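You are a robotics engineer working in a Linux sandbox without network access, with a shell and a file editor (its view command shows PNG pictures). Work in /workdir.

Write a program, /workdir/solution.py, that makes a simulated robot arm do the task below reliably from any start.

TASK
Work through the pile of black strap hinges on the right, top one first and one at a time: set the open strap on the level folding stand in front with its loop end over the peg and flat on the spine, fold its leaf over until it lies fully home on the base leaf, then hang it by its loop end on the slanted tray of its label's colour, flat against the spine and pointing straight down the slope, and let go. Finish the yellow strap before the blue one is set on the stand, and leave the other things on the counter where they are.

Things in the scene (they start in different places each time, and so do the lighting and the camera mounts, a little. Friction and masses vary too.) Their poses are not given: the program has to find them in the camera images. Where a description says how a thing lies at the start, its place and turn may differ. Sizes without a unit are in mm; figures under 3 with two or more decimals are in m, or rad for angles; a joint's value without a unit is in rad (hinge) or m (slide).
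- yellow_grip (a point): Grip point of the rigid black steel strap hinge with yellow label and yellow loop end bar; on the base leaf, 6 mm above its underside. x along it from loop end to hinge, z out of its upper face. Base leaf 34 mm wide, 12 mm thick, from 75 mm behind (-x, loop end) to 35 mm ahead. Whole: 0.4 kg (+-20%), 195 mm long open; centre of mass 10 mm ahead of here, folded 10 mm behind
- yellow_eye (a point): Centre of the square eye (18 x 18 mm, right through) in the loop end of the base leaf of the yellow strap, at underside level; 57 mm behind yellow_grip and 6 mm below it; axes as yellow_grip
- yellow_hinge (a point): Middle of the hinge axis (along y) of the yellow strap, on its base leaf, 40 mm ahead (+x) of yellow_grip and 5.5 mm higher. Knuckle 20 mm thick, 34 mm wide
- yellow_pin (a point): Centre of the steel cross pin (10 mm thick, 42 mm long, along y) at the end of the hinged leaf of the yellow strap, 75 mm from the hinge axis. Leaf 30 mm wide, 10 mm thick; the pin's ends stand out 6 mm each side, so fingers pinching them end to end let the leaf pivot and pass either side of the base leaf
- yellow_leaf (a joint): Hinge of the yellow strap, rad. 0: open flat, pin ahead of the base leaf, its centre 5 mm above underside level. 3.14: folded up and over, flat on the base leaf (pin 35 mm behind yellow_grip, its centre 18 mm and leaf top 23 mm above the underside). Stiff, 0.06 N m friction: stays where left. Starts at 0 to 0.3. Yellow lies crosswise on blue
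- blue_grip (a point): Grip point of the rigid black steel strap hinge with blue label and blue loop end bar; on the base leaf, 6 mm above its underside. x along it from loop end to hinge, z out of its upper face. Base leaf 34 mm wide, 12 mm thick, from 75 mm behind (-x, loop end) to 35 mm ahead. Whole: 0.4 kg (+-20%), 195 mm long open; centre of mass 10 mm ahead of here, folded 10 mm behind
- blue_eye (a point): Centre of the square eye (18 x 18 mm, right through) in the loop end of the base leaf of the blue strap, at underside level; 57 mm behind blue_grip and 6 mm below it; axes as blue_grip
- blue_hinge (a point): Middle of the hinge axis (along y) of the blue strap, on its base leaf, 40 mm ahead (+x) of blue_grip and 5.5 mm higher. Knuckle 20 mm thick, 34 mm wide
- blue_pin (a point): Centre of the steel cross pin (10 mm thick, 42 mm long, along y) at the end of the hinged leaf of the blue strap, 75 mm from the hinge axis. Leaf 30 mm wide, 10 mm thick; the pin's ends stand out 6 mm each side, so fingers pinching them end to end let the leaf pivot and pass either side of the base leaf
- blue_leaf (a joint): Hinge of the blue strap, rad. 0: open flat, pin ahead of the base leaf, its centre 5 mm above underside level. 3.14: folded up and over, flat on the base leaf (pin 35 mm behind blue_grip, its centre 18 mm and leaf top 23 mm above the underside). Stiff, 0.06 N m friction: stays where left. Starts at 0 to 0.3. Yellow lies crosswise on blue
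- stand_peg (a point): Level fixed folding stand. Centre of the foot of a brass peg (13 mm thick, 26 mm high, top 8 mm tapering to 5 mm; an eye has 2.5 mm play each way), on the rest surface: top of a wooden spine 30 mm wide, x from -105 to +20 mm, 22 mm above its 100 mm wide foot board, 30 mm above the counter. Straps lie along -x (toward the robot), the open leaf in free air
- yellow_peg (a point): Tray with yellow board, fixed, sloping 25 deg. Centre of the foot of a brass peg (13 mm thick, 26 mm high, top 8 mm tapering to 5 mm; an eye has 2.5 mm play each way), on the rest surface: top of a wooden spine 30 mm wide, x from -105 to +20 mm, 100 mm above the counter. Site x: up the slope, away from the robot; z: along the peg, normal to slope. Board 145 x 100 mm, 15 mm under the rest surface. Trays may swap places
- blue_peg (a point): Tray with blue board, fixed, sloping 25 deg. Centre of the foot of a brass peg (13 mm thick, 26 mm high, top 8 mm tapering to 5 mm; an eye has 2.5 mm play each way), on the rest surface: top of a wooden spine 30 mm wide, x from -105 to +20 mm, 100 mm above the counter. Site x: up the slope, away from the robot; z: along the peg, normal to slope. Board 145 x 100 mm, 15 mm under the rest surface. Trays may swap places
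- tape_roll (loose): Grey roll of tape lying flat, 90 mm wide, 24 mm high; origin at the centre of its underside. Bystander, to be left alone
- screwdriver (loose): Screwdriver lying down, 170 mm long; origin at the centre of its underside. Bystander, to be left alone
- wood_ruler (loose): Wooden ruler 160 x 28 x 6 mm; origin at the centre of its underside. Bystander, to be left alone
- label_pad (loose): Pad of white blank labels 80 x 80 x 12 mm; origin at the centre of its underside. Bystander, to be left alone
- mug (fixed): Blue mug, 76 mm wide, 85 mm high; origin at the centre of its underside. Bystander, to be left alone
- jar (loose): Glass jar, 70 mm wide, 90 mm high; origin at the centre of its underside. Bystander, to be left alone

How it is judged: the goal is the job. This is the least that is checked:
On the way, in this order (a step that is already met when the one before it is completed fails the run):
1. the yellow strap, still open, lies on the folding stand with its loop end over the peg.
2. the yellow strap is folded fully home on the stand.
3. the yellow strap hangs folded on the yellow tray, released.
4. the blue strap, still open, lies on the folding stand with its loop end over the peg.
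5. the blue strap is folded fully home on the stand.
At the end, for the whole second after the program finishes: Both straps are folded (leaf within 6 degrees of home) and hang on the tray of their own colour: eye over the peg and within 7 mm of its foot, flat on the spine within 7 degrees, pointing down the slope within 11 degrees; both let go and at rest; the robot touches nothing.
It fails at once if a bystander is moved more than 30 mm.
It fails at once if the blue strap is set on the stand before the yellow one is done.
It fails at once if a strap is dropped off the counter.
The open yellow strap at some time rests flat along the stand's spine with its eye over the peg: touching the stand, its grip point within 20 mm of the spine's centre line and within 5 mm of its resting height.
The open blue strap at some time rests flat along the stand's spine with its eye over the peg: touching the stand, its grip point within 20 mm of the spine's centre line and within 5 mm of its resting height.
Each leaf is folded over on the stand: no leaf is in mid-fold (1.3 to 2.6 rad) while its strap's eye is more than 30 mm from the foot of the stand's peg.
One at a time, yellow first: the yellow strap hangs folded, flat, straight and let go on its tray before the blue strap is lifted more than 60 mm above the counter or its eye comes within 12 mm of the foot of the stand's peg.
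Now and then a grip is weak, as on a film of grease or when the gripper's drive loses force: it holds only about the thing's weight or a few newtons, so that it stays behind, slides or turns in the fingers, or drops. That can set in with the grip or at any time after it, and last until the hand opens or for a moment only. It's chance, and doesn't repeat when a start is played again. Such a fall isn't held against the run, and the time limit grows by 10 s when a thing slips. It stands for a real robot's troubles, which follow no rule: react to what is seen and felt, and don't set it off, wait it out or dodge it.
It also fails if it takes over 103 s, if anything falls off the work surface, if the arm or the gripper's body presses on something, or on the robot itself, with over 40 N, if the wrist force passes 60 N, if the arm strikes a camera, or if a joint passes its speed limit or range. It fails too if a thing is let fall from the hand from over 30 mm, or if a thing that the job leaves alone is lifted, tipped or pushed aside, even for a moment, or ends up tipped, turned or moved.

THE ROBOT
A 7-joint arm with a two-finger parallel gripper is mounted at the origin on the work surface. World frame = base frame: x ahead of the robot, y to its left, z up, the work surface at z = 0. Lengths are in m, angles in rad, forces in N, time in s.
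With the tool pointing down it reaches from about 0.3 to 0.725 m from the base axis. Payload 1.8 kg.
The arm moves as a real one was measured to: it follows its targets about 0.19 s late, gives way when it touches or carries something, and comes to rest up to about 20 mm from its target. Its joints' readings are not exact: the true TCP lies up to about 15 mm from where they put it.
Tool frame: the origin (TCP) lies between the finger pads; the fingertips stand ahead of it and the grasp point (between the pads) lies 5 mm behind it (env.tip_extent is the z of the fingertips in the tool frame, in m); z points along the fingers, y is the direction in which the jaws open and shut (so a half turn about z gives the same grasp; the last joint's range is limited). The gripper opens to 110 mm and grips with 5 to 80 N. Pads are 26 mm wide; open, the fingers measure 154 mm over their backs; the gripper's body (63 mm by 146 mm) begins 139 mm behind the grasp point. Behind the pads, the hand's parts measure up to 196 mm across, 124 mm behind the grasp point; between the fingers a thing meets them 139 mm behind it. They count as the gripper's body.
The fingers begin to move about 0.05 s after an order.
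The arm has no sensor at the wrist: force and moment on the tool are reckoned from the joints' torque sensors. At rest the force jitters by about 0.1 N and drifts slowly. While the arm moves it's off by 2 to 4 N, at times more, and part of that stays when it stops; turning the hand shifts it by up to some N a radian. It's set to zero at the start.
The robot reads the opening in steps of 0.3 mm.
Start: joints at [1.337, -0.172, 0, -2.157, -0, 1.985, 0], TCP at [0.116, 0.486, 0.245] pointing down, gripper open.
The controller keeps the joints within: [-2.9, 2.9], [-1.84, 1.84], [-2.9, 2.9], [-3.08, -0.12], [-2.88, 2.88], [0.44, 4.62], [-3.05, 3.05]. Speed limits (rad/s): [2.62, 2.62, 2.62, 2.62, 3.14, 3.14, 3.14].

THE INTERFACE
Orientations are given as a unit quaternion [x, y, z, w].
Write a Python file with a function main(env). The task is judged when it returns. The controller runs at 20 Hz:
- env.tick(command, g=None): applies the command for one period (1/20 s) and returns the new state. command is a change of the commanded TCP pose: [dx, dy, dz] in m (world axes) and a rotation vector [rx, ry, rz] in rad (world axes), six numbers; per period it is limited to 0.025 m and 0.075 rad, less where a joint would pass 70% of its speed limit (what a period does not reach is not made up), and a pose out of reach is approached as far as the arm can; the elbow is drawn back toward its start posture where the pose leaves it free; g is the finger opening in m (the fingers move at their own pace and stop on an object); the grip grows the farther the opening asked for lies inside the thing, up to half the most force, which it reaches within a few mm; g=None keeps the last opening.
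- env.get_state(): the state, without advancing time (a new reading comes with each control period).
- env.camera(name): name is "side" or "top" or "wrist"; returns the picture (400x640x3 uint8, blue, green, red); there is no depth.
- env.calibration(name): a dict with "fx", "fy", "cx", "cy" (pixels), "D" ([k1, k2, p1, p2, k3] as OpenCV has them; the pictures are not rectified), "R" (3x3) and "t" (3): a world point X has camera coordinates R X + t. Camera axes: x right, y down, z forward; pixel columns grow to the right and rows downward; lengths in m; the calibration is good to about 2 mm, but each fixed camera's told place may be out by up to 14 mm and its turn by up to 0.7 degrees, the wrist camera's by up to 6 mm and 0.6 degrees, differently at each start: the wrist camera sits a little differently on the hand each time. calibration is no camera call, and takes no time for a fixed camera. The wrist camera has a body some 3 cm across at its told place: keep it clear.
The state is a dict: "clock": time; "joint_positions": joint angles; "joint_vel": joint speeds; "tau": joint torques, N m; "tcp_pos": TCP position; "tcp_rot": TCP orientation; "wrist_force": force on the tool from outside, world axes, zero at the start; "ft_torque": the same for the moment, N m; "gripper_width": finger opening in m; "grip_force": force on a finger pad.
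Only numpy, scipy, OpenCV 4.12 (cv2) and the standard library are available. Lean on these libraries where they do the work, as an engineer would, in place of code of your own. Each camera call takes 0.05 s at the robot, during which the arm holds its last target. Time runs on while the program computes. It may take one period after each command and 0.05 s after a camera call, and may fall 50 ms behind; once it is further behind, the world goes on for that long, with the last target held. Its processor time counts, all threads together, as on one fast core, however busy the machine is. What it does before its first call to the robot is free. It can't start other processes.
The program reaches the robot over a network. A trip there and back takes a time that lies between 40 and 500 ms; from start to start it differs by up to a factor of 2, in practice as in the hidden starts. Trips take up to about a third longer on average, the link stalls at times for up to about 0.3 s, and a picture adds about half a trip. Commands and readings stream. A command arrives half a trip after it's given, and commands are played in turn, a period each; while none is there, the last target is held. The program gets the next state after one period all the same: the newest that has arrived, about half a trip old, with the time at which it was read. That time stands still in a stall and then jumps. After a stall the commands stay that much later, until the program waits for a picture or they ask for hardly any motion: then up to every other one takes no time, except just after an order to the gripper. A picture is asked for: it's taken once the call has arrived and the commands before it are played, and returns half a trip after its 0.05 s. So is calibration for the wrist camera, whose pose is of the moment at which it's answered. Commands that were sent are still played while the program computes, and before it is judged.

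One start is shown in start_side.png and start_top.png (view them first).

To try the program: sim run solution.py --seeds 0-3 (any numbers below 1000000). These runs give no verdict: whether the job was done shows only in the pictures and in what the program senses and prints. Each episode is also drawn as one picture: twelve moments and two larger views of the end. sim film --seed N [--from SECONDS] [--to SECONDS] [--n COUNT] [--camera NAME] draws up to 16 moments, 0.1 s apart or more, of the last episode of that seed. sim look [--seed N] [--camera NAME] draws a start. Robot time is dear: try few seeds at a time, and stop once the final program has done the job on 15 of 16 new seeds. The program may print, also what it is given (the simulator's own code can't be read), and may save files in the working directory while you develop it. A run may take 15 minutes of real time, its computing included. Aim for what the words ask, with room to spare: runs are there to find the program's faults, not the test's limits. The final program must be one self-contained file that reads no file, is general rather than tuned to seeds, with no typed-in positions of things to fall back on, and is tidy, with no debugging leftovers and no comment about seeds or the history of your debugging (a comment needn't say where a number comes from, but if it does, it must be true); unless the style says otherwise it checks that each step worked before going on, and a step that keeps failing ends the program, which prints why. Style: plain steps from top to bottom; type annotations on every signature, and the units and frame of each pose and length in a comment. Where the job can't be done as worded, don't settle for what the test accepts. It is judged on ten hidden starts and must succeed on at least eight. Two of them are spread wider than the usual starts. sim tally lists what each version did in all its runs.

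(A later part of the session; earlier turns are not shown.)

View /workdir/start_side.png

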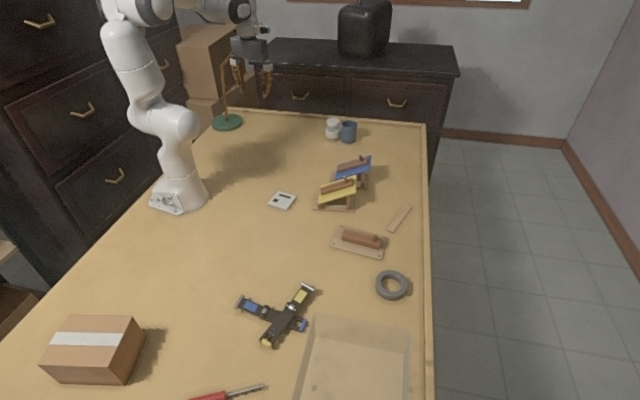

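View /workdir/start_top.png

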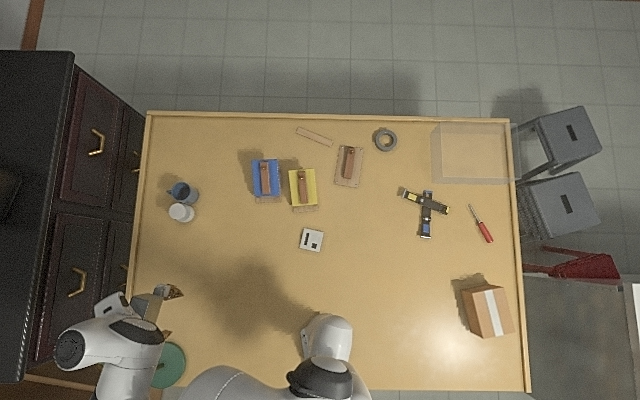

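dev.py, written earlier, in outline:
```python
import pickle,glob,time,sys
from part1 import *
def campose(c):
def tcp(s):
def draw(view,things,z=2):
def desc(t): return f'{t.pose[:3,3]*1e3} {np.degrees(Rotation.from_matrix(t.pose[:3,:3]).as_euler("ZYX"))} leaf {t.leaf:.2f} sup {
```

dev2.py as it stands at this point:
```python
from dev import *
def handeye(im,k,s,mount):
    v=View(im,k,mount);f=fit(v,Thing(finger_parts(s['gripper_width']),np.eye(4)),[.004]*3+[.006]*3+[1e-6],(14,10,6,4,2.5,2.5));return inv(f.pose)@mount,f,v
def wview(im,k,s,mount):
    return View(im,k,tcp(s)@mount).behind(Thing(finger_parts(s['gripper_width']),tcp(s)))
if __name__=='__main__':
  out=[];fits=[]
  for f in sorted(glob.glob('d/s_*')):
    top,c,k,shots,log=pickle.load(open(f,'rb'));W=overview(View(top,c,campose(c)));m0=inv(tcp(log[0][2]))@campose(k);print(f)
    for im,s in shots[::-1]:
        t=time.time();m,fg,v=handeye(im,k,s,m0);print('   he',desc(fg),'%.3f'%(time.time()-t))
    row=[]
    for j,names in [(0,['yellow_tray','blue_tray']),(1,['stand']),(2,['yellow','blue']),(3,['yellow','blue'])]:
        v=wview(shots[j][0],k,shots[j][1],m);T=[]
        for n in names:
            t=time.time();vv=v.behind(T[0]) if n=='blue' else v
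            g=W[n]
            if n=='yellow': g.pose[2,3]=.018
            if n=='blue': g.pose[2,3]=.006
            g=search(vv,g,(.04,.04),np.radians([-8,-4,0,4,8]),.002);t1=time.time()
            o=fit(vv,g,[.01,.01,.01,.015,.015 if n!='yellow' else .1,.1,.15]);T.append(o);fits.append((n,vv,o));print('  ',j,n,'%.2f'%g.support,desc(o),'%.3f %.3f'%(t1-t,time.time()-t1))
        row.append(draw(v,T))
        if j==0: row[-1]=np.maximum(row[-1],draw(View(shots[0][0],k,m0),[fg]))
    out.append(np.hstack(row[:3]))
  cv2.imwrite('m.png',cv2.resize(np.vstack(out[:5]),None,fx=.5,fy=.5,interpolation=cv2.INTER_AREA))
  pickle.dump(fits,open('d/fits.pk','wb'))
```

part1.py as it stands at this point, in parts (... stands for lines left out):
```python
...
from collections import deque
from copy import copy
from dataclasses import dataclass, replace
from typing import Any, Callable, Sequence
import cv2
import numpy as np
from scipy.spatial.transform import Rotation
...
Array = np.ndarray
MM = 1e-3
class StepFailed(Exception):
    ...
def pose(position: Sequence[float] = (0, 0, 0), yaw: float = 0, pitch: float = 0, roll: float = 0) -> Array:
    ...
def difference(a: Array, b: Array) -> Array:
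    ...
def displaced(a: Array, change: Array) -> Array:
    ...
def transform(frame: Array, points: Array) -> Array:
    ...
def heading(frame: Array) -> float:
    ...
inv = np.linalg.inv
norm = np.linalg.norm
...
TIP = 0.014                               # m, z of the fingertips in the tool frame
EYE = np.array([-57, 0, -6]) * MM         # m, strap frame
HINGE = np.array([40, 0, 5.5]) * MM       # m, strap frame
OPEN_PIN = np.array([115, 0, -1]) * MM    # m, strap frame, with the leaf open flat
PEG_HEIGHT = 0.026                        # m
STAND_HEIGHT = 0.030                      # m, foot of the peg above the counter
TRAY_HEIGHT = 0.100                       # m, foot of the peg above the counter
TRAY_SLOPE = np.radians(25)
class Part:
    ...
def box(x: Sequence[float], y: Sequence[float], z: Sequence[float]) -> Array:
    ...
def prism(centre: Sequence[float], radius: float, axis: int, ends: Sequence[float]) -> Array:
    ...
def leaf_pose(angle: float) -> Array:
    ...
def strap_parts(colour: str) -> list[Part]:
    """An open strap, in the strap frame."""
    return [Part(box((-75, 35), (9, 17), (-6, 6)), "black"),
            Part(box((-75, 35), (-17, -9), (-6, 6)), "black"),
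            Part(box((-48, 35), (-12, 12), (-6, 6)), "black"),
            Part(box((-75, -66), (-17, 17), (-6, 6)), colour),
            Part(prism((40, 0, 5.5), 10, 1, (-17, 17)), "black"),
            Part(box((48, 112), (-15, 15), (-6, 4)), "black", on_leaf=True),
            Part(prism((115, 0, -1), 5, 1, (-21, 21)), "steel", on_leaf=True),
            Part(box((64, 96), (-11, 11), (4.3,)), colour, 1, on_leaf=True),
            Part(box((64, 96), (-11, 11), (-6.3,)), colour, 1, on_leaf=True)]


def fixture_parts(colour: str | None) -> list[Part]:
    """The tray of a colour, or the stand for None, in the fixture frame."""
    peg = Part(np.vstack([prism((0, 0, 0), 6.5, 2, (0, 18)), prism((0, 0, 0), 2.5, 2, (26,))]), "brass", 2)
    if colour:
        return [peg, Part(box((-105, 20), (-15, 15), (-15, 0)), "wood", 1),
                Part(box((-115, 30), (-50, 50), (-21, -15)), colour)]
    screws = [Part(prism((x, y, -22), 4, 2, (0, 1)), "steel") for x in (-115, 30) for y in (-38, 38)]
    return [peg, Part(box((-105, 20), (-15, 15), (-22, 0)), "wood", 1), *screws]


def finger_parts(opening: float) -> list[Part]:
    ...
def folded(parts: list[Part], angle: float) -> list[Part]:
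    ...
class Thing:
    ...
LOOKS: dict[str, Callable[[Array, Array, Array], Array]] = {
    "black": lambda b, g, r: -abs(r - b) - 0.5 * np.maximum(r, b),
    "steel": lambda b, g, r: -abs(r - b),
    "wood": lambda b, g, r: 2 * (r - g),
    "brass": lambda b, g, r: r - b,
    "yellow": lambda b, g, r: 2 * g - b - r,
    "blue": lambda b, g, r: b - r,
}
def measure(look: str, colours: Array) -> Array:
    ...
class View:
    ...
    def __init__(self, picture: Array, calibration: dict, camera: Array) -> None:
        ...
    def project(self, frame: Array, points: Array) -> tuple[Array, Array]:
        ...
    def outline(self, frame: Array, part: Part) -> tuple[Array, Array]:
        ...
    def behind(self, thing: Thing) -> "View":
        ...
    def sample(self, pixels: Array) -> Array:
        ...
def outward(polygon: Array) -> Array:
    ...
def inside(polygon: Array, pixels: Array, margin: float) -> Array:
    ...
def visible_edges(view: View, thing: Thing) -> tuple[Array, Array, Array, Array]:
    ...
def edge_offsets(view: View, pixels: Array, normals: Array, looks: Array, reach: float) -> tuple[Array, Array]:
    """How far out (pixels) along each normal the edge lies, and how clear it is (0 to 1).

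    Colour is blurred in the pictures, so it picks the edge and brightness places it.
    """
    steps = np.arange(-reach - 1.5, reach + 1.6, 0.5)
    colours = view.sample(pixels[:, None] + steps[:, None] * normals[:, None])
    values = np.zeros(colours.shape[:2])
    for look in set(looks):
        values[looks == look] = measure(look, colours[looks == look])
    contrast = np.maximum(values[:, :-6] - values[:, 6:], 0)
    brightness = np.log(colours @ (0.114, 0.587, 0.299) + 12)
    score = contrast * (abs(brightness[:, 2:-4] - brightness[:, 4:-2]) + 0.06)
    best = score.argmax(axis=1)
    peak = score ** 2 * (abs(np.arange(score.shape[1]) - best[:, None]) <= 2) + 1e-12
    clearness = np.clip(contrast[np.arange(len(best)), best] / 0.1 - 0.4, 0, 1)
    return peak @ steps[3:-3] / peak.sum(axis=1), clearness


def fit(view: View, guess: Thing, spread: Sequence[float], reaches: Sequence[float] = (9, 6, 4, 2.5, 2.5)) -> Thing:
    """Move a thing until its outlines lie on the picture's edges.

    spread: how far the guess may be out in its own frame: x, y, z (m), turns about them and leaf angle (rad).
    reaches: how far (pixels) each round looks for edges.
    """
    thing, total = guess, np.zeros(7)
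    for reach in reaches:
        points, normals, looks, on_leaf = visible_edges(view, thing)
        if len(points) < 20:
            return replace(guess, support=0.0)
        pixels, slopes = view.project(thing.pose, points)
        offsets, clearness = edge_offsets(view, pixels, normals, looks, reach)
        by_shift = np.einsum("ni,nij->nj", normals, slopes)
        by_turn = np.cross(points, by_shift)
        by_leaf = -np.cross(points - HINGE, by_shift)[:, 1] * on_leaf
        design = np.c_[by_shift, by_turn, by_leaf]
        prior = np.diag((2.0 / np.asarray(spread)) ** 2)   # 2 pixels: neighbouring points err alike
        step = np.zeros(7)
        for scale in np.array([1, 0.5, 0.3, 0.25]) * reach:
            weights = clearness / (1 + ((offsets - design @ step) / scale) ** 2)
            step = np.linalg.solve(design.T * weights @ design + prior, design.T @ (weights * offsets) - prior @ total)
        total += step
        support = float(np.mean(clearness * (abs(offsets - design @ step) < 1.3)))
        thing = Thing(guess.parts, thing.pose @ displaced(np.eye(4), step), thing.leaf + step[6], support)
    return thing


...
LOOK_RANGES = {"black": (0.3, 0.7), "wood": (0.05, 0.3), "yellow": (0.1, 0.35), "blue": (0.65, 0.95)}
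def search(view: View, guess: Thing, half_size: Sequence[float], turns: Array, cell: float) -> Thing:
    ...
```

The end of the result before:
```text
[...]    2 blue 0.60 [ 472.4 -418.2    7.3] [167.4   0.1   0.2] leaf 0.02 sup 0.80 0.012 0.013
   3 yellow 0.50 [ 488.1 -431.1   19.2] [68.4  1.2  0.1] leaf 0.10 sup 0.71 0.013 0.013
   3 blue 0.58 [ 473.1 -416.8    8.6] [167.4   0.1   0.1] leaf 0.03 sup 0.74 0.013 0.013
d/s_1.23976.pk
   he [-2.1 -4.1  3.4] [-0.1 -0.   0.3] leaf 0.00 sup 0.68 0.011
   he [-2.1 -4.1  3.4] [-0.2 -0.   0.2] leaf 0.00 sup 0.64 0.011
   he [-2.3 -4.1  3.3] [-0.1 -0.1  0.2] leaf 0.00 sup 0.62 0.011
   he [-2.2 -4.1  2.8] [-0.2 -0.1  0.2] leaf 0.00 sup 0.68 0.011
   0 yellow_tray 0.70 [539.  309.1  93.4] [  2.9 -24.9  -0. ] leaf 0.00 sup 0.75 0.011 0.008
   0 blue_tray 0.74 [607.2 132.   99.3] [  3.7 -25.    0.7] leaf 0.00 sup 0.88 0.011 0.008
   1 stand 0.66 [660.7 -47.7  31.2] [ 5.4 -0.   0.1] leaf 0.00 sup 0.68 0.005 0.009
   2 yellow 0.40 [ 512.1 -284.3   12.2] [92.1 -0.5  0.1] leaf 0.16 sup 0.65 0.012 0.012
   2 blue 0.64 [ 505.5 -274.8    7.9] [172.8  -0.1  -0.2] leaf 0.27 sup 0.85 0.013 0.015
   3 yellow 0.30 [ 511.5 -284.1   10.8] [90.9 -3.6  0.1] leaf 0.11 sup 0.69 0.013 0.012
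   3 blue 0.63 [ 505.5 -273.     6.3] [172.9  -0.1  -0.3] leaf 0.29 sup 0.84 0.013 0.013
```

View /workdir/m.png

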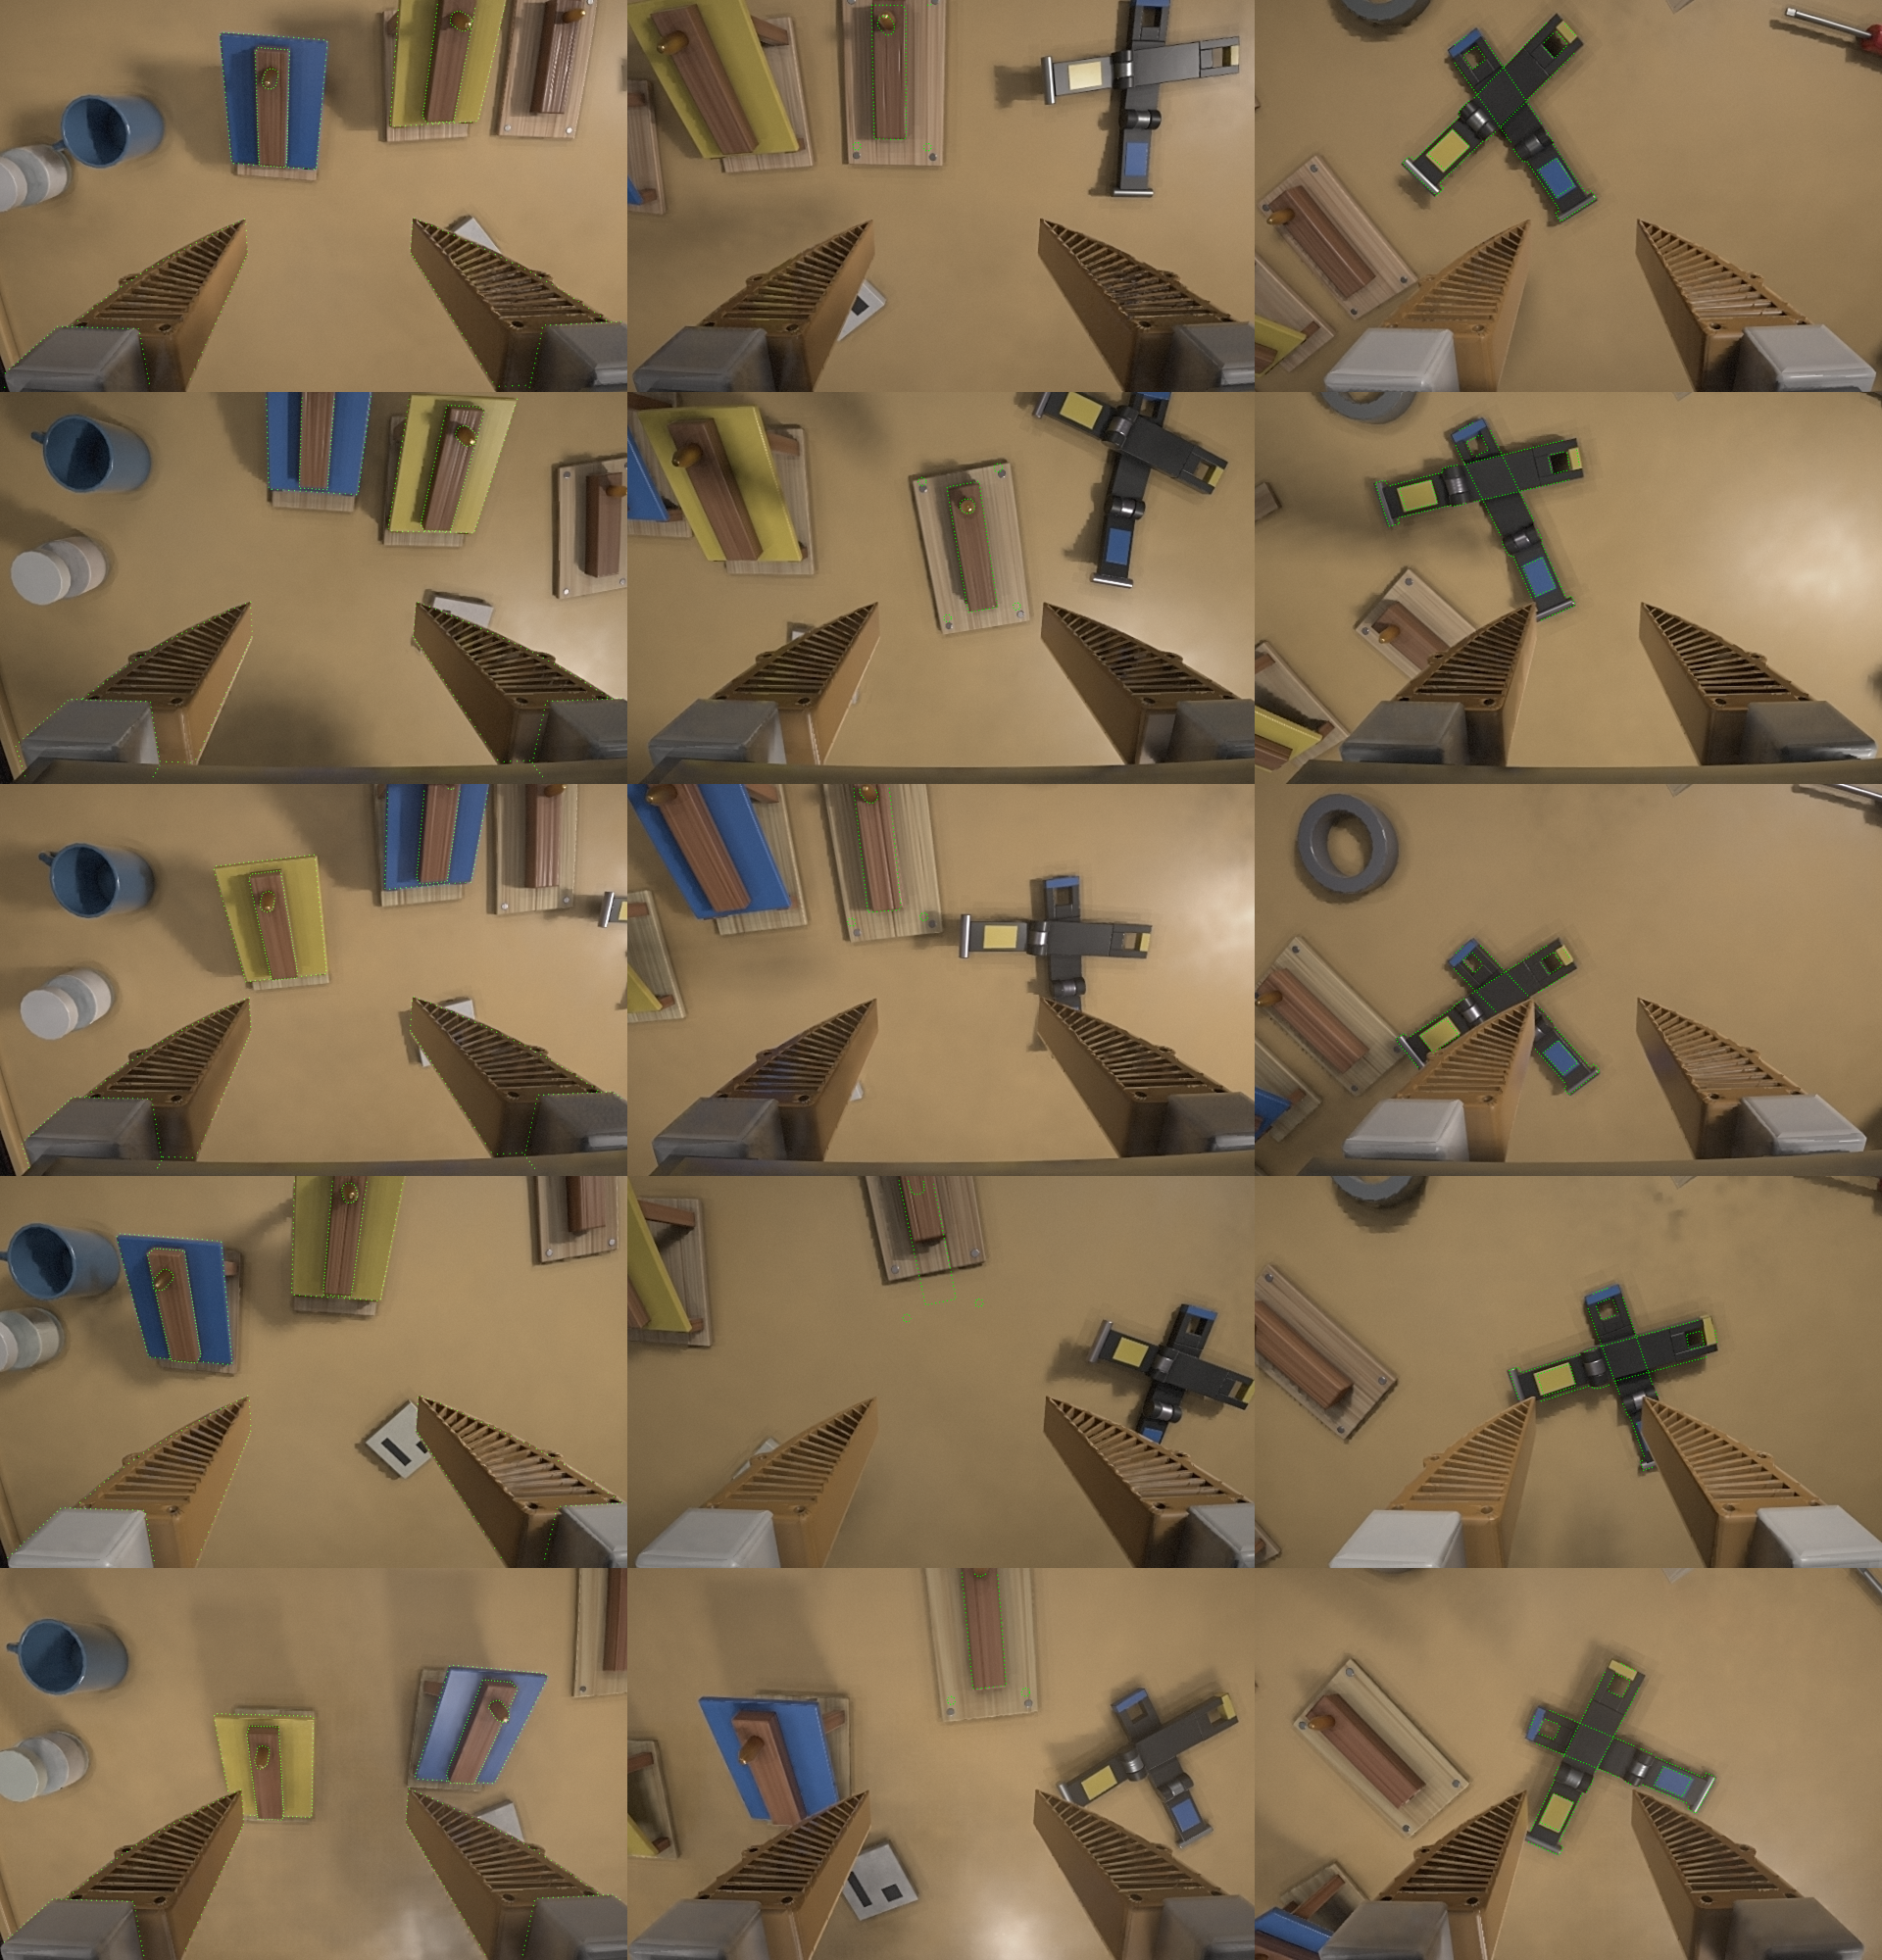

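```bash
cd /workdir; cat > dev3.py <<'E'
from dev import *
from collections import defaultdict
fits=pickle.load(open('d/fits.pk','rb'))
def mean(names,z,xr,yr,leaf=False):
    X,Y=np.meshgrid(np.arange(*xr,.2),np.arange(*yr,.2));P=np.c_[X.ravel(),Y.ravel(),0*X.ravel()+z]*MM;A=[]
    for n,v,o in fits:
        if n in names and o.support>.5:
            A.append(v.sample(v.project(o.pose@(leaf_pose(o.leaf) if leaf else np.eye(4)),P)[0].reshape(*X.shape,2)))
    im=np.median(A,0).astype('u1')
    for x in range(xr[0],xr[1],10): cv2.line(im,((x-xr[0])*5,0),((x-xr[0])*5,12),(255,255,255));cv2.putText(im,str(x),((x-xr[0])*5-10,25),0,.4,(255,255,255))
    for y in range(yr[0],yr[1],10): cv2.line(im,(0,(y-yr[0])*5),(12,(y-yr[0])*5),(255,255,255))
    return im
cv2.imwrite('m.png',np.vstack([mean(['stand'],-22,(-150,70),(-60,60)),mean(['yellow'],4,(-90,130),(-30,30),True),mean(['yellow'],6,(-90,130),(-30,30)),mean(['blue'],4,(-90,130),(-30,30),True),mean(['yellow_tray'],-15,(-150,70),(-60,60))]))
S=defaultdict(list)
for n,v,o in fits:
    if o.support<.5: continue
    P,N,L,ol=visible_edges(v,o);px,sl=v.project(o.pose,P);off,cl=edge_offsets(v,px,N,L,4);d=np.einsum('ni,nij->nj',N,sl)
    P=P.copy();P[ol]=transform(inv(leaf_pose(o.leaf)),P[ol])
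    for p,dd,l,f,c in zip(P,d,L,off,cl):
        a=np.argmax(abs(dd[:2]))
        if c>.5 and abs(dd[a])>.9*norm(dd[:2]): S[n,str(l),'xy'[a],int(np.sign(dd[a])),int(round(p[a]*1e3))].append(f/dd[a]*1e3)
for k in sorted(S):
    if len(S[k])>25: print(k,len(S[k]),np.percentile(S[k],[25,50,75]))
E
python3 dev3.py
```

View /workdir/m.png

```text
('blue', 'black', 'x', -1, -48) 104 [-0.1  0.1  0.8]
('blue', 'black', 'y', -1, -17) 417 [-0.1  0.2  0.8]
('blue', 'black', 'y', -1, -15) 277 [0.1 0.3 0.5]
('blue', 'black', 'y', -1, 9) 104 [0.1 0.5 1.1]
('blue', 'black', 'y', 1, -9) 103 [-0.9 -0.5  0. ]
('blue', 'black', 'y', 1, 15) 317 [-0.8 -0.5 -0.2]
('blue', 'black', 'y', 1, 17) 443 [-0.8 -0.3  0. ]
('blue', 'blue', 'x', -1, -75) 110 [-0.2 -0.   0.1]
('blue', 'blue', 'x', -1, 64) 118 [-0.7 -0.1  0.1]
('blue', 'blue', 'x', 1, -66) 103 [-0.8 -0.4 -0.1]
('blue', 'blue', 'x', 1, 96) 113 [2.  2.9 3.1]
('blue', 'blue', 'y', -1, -11) 146 [-0.6 -0.1  0.1]
('blue', 'blue', 'y', 1, 11) 177 [0.9 1.2 3.1]
('blue', 'steel', 'x', 1, 119) 115 [-0.4 -0.1  0. ]
('blue', 'steel', 'x', 1, 120) 94 [-0.1  0.1  0.4]
('blue', 'steel', 'y', -1, -21) 36 [-0.   0.4  1.8]
('blue', 'steel', 'y', 1, 21) 39 [-2.8 -0.9  0. ]
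('blue_tray', 'blue', 'x', -1, -115) 128 [-0.9 -0.3  0. ]
('blue_tray', 'blue', 'x', 1, 30) 123 [-1.4 -1.1 -0.5]
('blue_tray', 'blue', 'y', -1, -50) 232 [-0.1  0.2  0.6]
('blue_tray', 'blue', 'y', 1, 50) 231 [-0.6 -0.   0.4]
('blue_tray', 'wood', 'x', -1, -105) 76 [0.2 0.7 1.1]
('blue_tray', 'wood', 'x', 1, 20) 55 [1.4 1.6 1.9]
('blue_tray', 'wood', 'y', -1, -15) 306 [-0.6 -0.5 -0.2]
('blue_tray', 'wood', 'y', 1, 15) 295 [0.1 0.5 0.9]
('stand', 'wood', 'x', -1, -105) 58 [-0.3 -0.1  0.1]
('stand', 'wood', 'x', 1, 20) 26 [-0.3  0.3  0.5]
('stand', 'wood', 'y', -1, -15) 203 [-0.2  0.   0.3]
('stand', 'wood', 'y', 1, 15) 238 [-0.6 -0.   0.3]
('yellow', 'black', 'x', -1, -48) 89 [-0.4  0.7  1.5]
('yellow', 'black', 'y', -1, -17) 560 [-0.1  0.2  0.5]
('yellow', 'black', 'y', -1, -15) 352 [-0.1  0.1  0.4]
('yellow', 'black', 'y', -1, 9) 79 [-0.3  0.   0.6]
('yellow', 'black', 'y', 1, -9) 61 [-1.2 -0.5 -0. ]
('yellow', 'black', 'y', 1, 15) 296 [-0.8 -0.3 -0. ]
('yellow', 'black', 'y', 1, 17) 541 [-0.5 -0.1  0.1]
('yellow', 'steel', 'x', 1, 119) 139 [-0.5 -0.1  0.1]
('yellow', 'steel', 'x', 1, 120) 74 [-0.3 -0.1  0.1]
('yellow', 'steel', 'y', -1, -21) 52 [0.  0.4 1.2]
('yellow', 'steel', 'y', 1, 21) 41 [-1.2 -0.2  0.2]
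('yellow', 'yellow', 'x', -1, -75) 67 [-0.7 -0.1  0.2]
('yellow', 'yellow', 'x', -1, 64) 106 [-1.1 -0.6 -0.1]
('yellow', 'yellow', 'x', 1, -66) 93 [-0.7 -0.3 -0. ]
('yellow', 'yellow', 'x', 1, 96) 109 [3.  3.2 3.4]
('yellow', 'yellow', 'y', -1, -11) 140 [-3.3 -1.8 -1.2]
('yellow', 'yellow', 'y', 1, 11) 157 [1.  1.8 2.8]
('yellow_tray', 'brass', 'y', 1, 6) 33 [-1.8 -0.5  1.2]
('yellow_tray', 'wood', 'x', -1, -105) 70 [0.1 0.4 0.8]
('yellow_tray', 'wood', 'x', 1, 20) 70 [0.7 1.3 1.6]
('yellow_tray', 'wood', 'y', -1, -15) 324 [-0.1  0.3  1.2]
('yellow_tray', 'wood', 'y', 1, 15) 301 [-0.5 -0.1  0.1]
('yellow_tray', 'yellow', 'x', -1, -115) 99 [-0.9 -0.5  0. ]
('yellow_tray', 'yellow', 'x', 1, 30) 129 [-0.8 -0.4 -0.1]
('yellow_tray', 'yellow', 'y', -1, -50) 204 [-1.  -0.4 -0. ]
('yellow_tray', 'yellow', 'y', 1, 50) 201 [-0.5 -0.   0.3]
```

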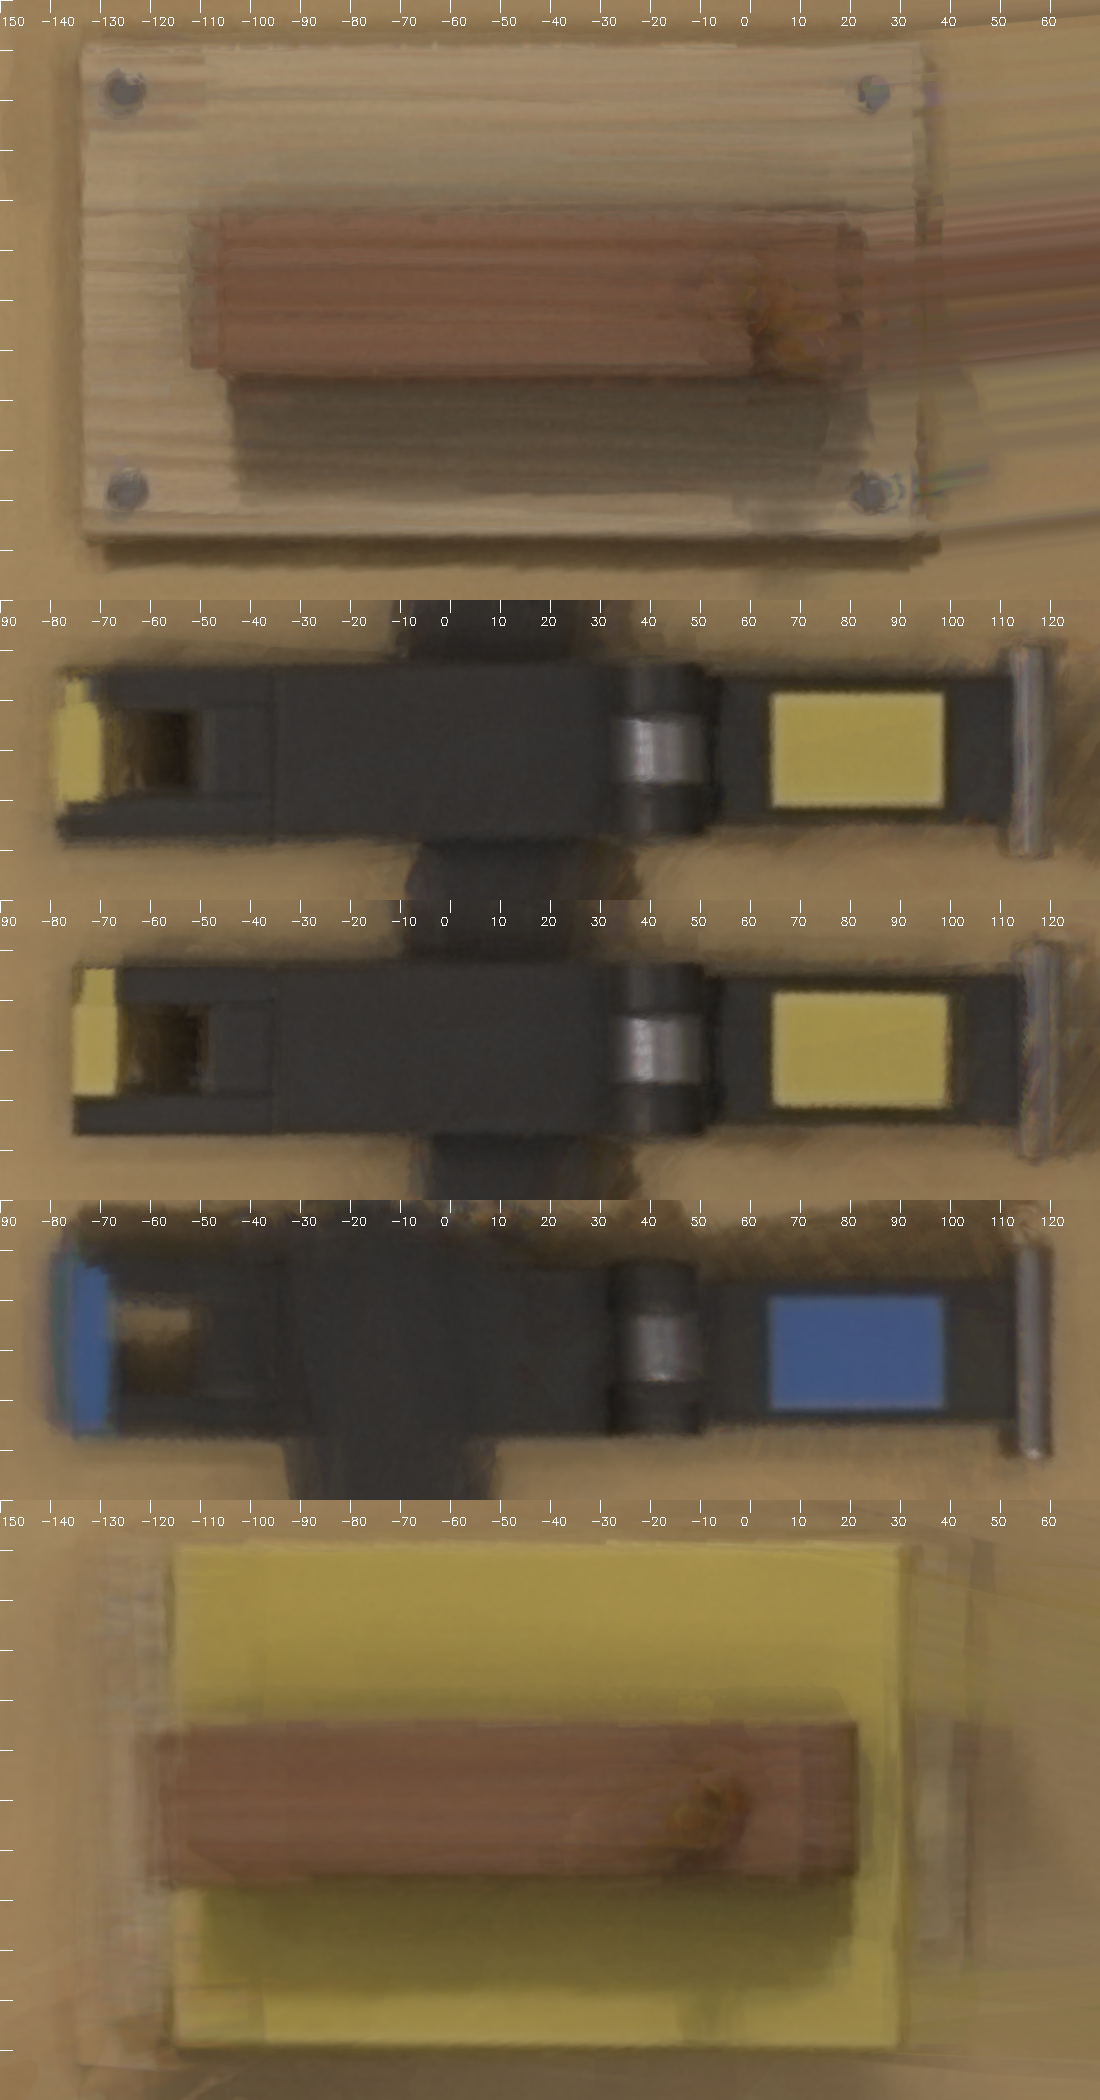

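```bash
cd /workdir; python3 - <<'E'
s=open('part1.py').read()
s=s.replace("(64, 96), (-11, 11)","(64, 99), (-11.5, 11.5)").replace("(-115, 30), (-50, 50)","(-117, 28), (-50, 50)").replace("for x in (-115, 30) for y in (-38, 38)","for x in (-125, 25) for y in (-40, 40)")
s=s.replace("brightness = np.log(colours @ (0.114, 0.587, 0.299) + 12)","brightness = colours @ (0.114, 0.587, 0.299)").replace("score = contrast * (abs(brightness[:, 2:-4] - brightness[:, 4:-2]) + 0.06)","score = np.sqrt(contrast) * (abs(brightness[:, 2:-4] - brightness[:, 4:-2]) + 5) * np.minimum(contrast, 0.15)")
open('part1.py','w').write(s)
E
export OMP_NUM_THREADS=1; python3 dev2.py | grep -v he; python3 dev3.py
```

```text
d/s_1.19364.pk
   0 yellow_tray 0.56 [640.8 128.2 104.4] [  3.1 -25.1   0.1] leaf 0.00 sup 0.85 0.012 0.010
   0 blue_tray 0.68 [594.3 299.1 100.2] [ -5.2 -25.2  -0. ] leaf 0.00 sup 0.90 0.014 0.010
   1 stand 0.41 [656.6 -21.3  26. ] [-1.4 -0.1 -0. ] leaf 0.00 sup 0.53 0.005 0.009
   2 yellow 0.56 [ 619.  -282.1   16.6] [98.4  0.7 -0.2] leaf 0.23 sup 0.73 0.012 0.012
   2 blue 0.64 [ 606.7 -269.     5.1] [179.4   0.1  -0.3] leaf 0.12 sup 0.81 0.013 0.013
   3 yellow 0.58 [ 619.5 -280.2   19.6] [98.3  2.2 -0.2] leaf 0.24 sup 0.74 0.012 0.012
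   3 blue 0.65 [ 607.7 -267.5    6.8] [179.5   0.2  -0.3] leaf 0.13 sup 0.75 0.012 0.013
d/s_1.20602.pk
   0 yellow_tray 0.39 [618.  125.  105.1] [ -1.1 -25.5   0.3] leaf 0.00 sup 0.75 0.011 0.008
   0 blue_tray 0.43 [663.7 257.7 102.8] [ -3.6 -25.2  -0.4] leaf 0.00 sup 0.97 0.011 0.007
   1 stand 0.39 [569.6 -90.3  35.8] [10.   0.1  0.2] leaf 0.00 sup 0.63 0.005 0.009
   2 yellow 0.57 [ 625.9 -269.4   15.7] [67.6  3.1 -0. ] leaf 0.04 sup 0.66 0.012 0.012
   2 blue 0.60 [ 606.4 -257.5    4.4] [170.6   0.1  -0.2] leaf 0.24 sup 0.85 0.012 0.014
   3 yellow 0.58 [ 626.2 -268.5   20.1] [67.9  2.3 -0. ] leaf 0.02 sup 0.65 0.012 0.012
   3 blue 0.60 [ 607.5 -255.8    6.7] [170.8   0.1  -0.3] leaf 0.30 sup 0.89 0.012 0.013
d/s_1.21003.pk
   0 yellow_tray 0.70 [556.8 306.8  95.5] [  5.7 -24.7  -1. ] leaf 0.00 sup 0.82 0.033 0.036
   0 blue_tray 0.49 [664.5 136.5  95.1] [  5.4 -25.1  -0.5] leaf 0.00 sup 0.84 0.033 0.033
   1 stand 0.43 [666.   -2.1  29.3] [5.  0.  0.1] leaf 0.00 sup 0.52 0.009 0.020
   2 yellow 0.52 [ 528.  -202.4   12.5] [87.5 -1.4  0. ] leaf 0.18 sup 0.57 0.020 0.018
   2 blue 0.44 [ 515.2 -198.2    4.9] [-172.9   -0.    -0. ] leaf 0.18 sup 0.89 0.031 0.050
   3 yellow 0.23 [ 527.6 -199.9   13.8] [87.6 -2.8  0. ] leaf 0.16 sup 0.65 0.037 0.053
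   3 blue 0.48 [ 515.4 -196.1    5.7] [-172.6   -0.1   -0. ] leaf 0.19 sup 0.88 0.039 0.059
d/s_1.21421.pk
   0 yellow_tray 0.51 [645.3 230.  100.9] [ -4.5 -24.7   0.1] leaf 0.00 sup 0.85 0.015 0.007
   0 blue_tray 0.71 [573.2 402.7  99.7] [ -5.5 -25.3  -1.2] leaf 0.00 sup 0.94 0.011 0.008
   1 stand 0.25 [665.4 -46.1  27.6] [11.1 -0.   0. ] leaf 0.00 sup 0.30 0.005 0.009
   2 yellow 0.59 [ 483.2 -329.8   20. ] [71.1  0.3  0.1] leaf 0.18 sup 0.51 0.012 0.012
   2 blue 0.29 [ 479.9 -317.7    8.5] [166.4   0.1  -0. ] leaf 0.01 sup 0.73 0.013 0.012
   3 yellow 0.59 [ 485.8 -328.8   21.1] [71.5  1.1  0. ] leaf 0.21 sup 0.62 0.012 0.012
   3 blue 0.22 [ 481.3 -314.7    7.3] [164.2  -0.    0.1] leaf 0.05 sup 0.56 0.013 0.012
d/s_1.21476.pk
   0 yellow_tray 0.66 [491.4 308.8  96.9] [ -1.7 -25.4  -1.1] leaf 0.00 sup 0.86 0.011 0.008
   0 blue_tray 0.28 [535.4  76.7 100.8] [ -4.  -25.3   0.3] leaf 0.00 sup 0.88 0.011 0.008
   1 stand 0.51 [ 676.1 -107.6   35.2] [6.2 0.2 0.1] leaf 0.00 sup 0.86 0.005 0.009
   2 yellow 0.53 [ 512.3 -304.4   15.5] [119.6  -0.9   0.2] leaf 0.21 sup 0.68 0.012 0.012
   2 blue 0.41 [ 494.6 -304.3    4.1] [-147.5    0.    -0.1] leaf 0.05 sup 0.84 0.013 0.013
   3 yellow 0.51 [ 512.4 -302.9   15. ] [119.5  -2.1   0.2] leaf 0.20 sup 0.67 0.013 0.014
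   3 blue 0.40 [ 495.4 -302.6    5.9] [-147.6   -0.1   -0.2] leaf 0.05 sup 0.83 0.013 0.014
d/s_1.21643.pk
   0 yellow_tray 0.47 [472.  328.3  94.2] [  2.  -25.3  -1. ] leaf 0.00 sup 0.67 0.011 0.008
   0 blue_tray 0.35 [662.9 137.5  97.2] [  2.8 -25.   -0.6] leaf 0.00 sup 0.82 0.011 0.007
   1 stand 0.24 [677.5 -55.9  39.8] [ 7.7  0.  -0. ] leaf 0.00 sup 0.42 0.005 0.009
   2 yellow 0.54 [ 527.8 -318.2   16.4] [118.3  -0.1   0. ] leaf 0.05 sup 0.63 0.013 0.012
   2 blue 0.51 [ 517.7 -307.4    6.8] [-163.3    0.     0. ] leaf 0.13 sup 0.92 0.013 0.013
   3 yellow 0.55 [ 528.5 -316.8   17.2] [118.4   0.4   0.1] leaf 0.07 sup 0.62 0.013 0.013
   3 blue 0.36 [ 518.6 -305.8    8.2] [-163.2   -0.     0. ] leaf 0.15 sup 0.91 0.013 0.013
d/s_1.22191.pk
   0 yellow_tray 0.60 [616.9 284.4  98. ] [  0.7 -24.7  -0.3] leaf 0.00 sup 0.81 0.011 0.009
   0 blue_tray 0.46 [671.  127.3 102. ] [ -6. -25.  -0.] leaf 0.00 sup 0.86 0.011 0.007
   1 stand 0.60 [597.8 -67.8  32.5] [-7.1 -0.  -0.4] leaf 0.00 sup 0.78 0.005 0.009
   2 yellow 0.56 [ 498.3 -320.6   15.9] [84.9 -1.2  0.1] leaf 0.09 sup 0.63 0.012 0.012
   2 blue 0.30 [ 491.9 -309.7    8.3] [179.1  -0.   -0. ] leaf 0.10 sup 0.90 0.012 0.012
   3 yellow 0.56 [ 500.6 -318.1   19.3] [85.5  1.4  0. ] leaf 0.05 sup 0.52 0.013 0.012
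   3 blue 0.24 [ 492.8 -308.3   11.6] [179.2  -0.1  -0. ] leaf 0.10 sup 0.89 0.012 0.012
d/s_1.22729.pk
   0 yellow_tray 0.76 [480.4 262.6  96.5] [  2.  -25.3  -0.7] leaf 0.00 sup 0.86 0.011 0.008
   0 blue_tray 0.73 [546.3 438.2  98.2] [  0.2 -25.3  -1.1] leaf 0.00 sup 0.92 0.011 0.008
   1 stand 0.57 [565.5 -47.1  34.8] [3.4 0.3 0.2] leaf 0.00 sup 0.61 0.005 0.009
   2 yellow 0.59 [ 594.5 -314.9   20.2] [76.9  3.1 -0. ] leaf 0.09 sup 0.67 0.012 0.012
   2 blue 0.64 [ 580.6 -303.7    7.6] [179.9  -0.   -0.1] leaf 0.23 sup 0.89 0.012 0.013
   3 yellow 0.60 [ 595.7 -312.9   20.9] [77.1  3.5 -0.1] leaf 0.12 sup 0.72 0.012 0.012
   3 blue 0.65 [ 581.6 -301.8    9.1] [-180.     0.1   -0. ] leaf 0.16 sup 0.87 0.013 0.013
d/s_1.23810.pk
   0 yellow_tray 0.36 [657.2 250.2  97.2] [  1.5 -25.   -0.8] leaf 0.00 sup 0.57 0.014 0.010
   0 blue_tray 0.71 [536.1 455.6  99. ] [  6.1 -25.4  -0.4] leaf 0.00 sup 0.86 0.014 0.011
   1 stand 0.37 [656.3  62.4  32.5] [ 1.5 -0.1 -0.2] leaf 0.00 sup 0.66 0.006 0.012
   2 yellow 0.49 [ 487.9 -432.    21.8] [68.  -0.6 -0. ] leaf 0.06 sup 0.70 0.015 0.016
   2 blue 0.58 [ 472.4 -417.9    7.7] [167.4   0.1   0. ] leaf 0.04 sup 0.77 0.015 0.018
   3 yellow 0.49 [ 488.  -430.9   18.9] [68.3  1.2  0. ] leaf 0.13 sup 0.76 0.015 0.020
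   3 blue 0.57 [ 473.2 -416.4    9.1] [167.5   0.1   0. ] leaf 0.03 sup 0.75 0.017 0.020
d/s_1.23976.pk
   0 yellow_tray 0.71 [540.1 309.   95.2] [  2.9 -25.   -0. ] leaf 0.00 sup 0.78 0.015 0.012
   0 blue_tray 0.74 [607.7 133.2 102.1] [  4.1 -25.3   0.4] leaf 0.00 sup 0.84 0.015 0.013
   1 stand 0.66 [660.5 -47.7  31. ] [ 5.7 -0.1  0. ] leaf 0.00 sup 0.77 0.006 0.013
   2 yellow 0.41 [ 512.1 -283.8   13.1] [92.2  0.7  0.1] leaf 0.16 sup 0.65 0.016 0.017
   2 blue 0.64 [ 505.5 -274.7    6. ] [172.9  -0.1  -0.2] leaf 0.31 sup 0.93 0.017 0.019
   3 yellow 0.30 [ 511.8 -282.9   13.1] [91.8 -0.5  0. ] leaf 0.10 sup 0.68 0.017 0.017
   3 blue 0.63 [ 505.4 -273.     6.1] [172.9  -0.1  -0.3] leaf 0.29 sup 0.84 0.017 0.019
('blue', 'black', 'x', -1, -48) 104 [-0.1  0.1  0.8]
('blue', 'black', 'y', -1, -17) 418 [-0.4  0.   0.5]
('blue', 'black', 'y', -1, -15) 278 [-0.1  0.1  0.5]
('blue', 'black', 'y', -1, 9) 107 [0.  0.5 1.2]
('blue', 'black', 'y', 1, -9) 101 [-0.8 -0.1  0.2]
('blue', 'black', 'y', 1, 15) 318 [-0.8 -0.5 -0.2]
('blue', 'black', 'y', 1, 17) 443 [-0.6 -0.2  0. ]
('blue', 'blue', 'x', -1, -75) 115 [-0.2 -0.   0.2]
('blue', 'blue', 'x', -1, 64) 125 [-0.   0.1  0.3]
('blue', 'blue', 'x', 1, -66) 103 [-0.8 -0.4 -0.2]
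('blue', 'blue', 'x', 1, 99) 120 [-0.6 -0.4 -0.1]
('blue', 'blue', 'y', -1, -12) 162 [0.2 0.4 0.6]
('blue', 'blue', 'y', 1, 12) 195 [0.1 0.6 3.3]
('blue', 'steel', 'x', 1, 119) 113 [-0.6  0.1  0.8]
('blue', 'steel', 'x', 1, 120) 94 [0.1 0.6 1.4]
('blue', 'steel', 'y', -1, -21) 40 [-0.1  0.3  1.4]
('blue', 'steel', 'y', 1, 21) 45 [-2.9 -1.3 -0.3]
('blue_tray', 'blue', 'x', -1, -117) 132 [-0.3  0.5  0.9]
('blue_tray', 'blue', 'x', 1, 28) 123 [-0.3 -0.1  0.1]
('blue_tray', 'blue', 'y', -1, -50) 232 [0.  0.4 0.7]
('blue_tray', 'blue', 'y', 1, 50) 232 [-0.8 -0.2  0.2]
('blue_tray', 'wood', 'x', -1, -105) 76 [-0.8 -0.5  0. ]
('blue_tray', 'wood', 'x', 1, 20) 55 [-0.1  0.6  0.9]
('blue_tray', 'wood', 'y', -1, -15) 304 [-0.5 -0.4 -0.1]
('blue_tray', 'wood', 'y', 1, 15) 294 [0.  0.4 0.5]
('stand', 'wood', 'x', -1, -105) 66 [-0.2 -0.1  0.1]
('stand', 'wood', 'x', 1, 20) 27 [-0.2  0.2  0.6]
('stand', 'wood', 'y', -1, -15) 241 [-0.1  0.2  0.8]
('stand', 'wood', 'y', 1, 15) 278 [-0.4 -0.   0.3]
('yellow', 'black', 'x', -1, -48) 105 [-0.4  1.   1.5]
('yellow', 'black', 'y', -1, -17) 631 [-0.2  0.1  0.5]
('yellow', 'black', 'y', -1, -15) 389 [-0.1  0.1  0.4]
('yellow', 'black', 'y', -1, 9) 92 [-0.7 -0.1  0.3]
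('yellow', 'black', 'y', 1, -9) 80 [-1.1 -0.5  0. ]
('yellow', 'black', 'y', 1, 15) 339 [-0.7 -0.3  0. ]
('yellow', 'black', 'y', 1, 17) 610 [-0.4 -0.1  0.2]
('yellow', 'steel', 'x', 1, 119) 124 [-0.5 -0.   0.2]
('yellow', 'steel', 'x', 1, 120) 78 [-0.3 -0.1  0.1]
('yellow', 'steel', 'y', -1, -21) 53 [0.1 0.4 1.3]
('yellow', 'steel', 'y', 1, 21) 42 [-1.4 -0.5  0.2]
('yellow', 'yellow', 'x', -1, -75) 81 [-0.5  0.   0.4]
('yellow', 'yellow', 'x', -1, 64) 125 [-0.9 -0.4 -0. ]
('yellow', 'yellow', 'x', 1, -66) 107 [-0.5 -0.2 -0. ]
('yellow', 'yellow', 'x', 1, 99) 121 [0.  0.2 0.5]
('yellow', 'yellow', 'y', -1, -12) 199 [-3.1 -1.9 -0.6]
('yellow', 'yellow', 'y', 1, 12) 196 [0.6 1.6 2.4]
('yellow_tray', 'brass', 'y', -1, -6) 28 [-0.6  0.4  1.3]
('yellow_tray', 'brass', 'y', 1, 6) 36 [-1.1 -0.2  2.1]
('yellow_tray', 'wood', 'x', -1, -105) 72 [-1.5 -0.4 -0.1]
('yellow_tray', 'wood', 'x', 1, 20) 71 [-0.2  0.   0.2]
('yellow_tray', 'wood', 'y', -1, -15) 324 [-0.1  0.3  1.2]
('yellow_tray', 'wood', 'y', 1, 15) 305 [-0.5 -0.1  0.1]
('yellow_tray', 'yellow', 'x', -1, -117) 101 [-0.1  0.3  1. ]
('yellow_tray', 'yellow', 'x', 1, 28) 136 [-0.2  0.   0.3]
('yellow_tray', 'yellow', 'y', -1, -50) 212 [-0.6 -0.2  0.1]
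('yellow_tray', 'yellow', 'y', 1, 50) 206 [-0.5 -0.2  0.2]
```

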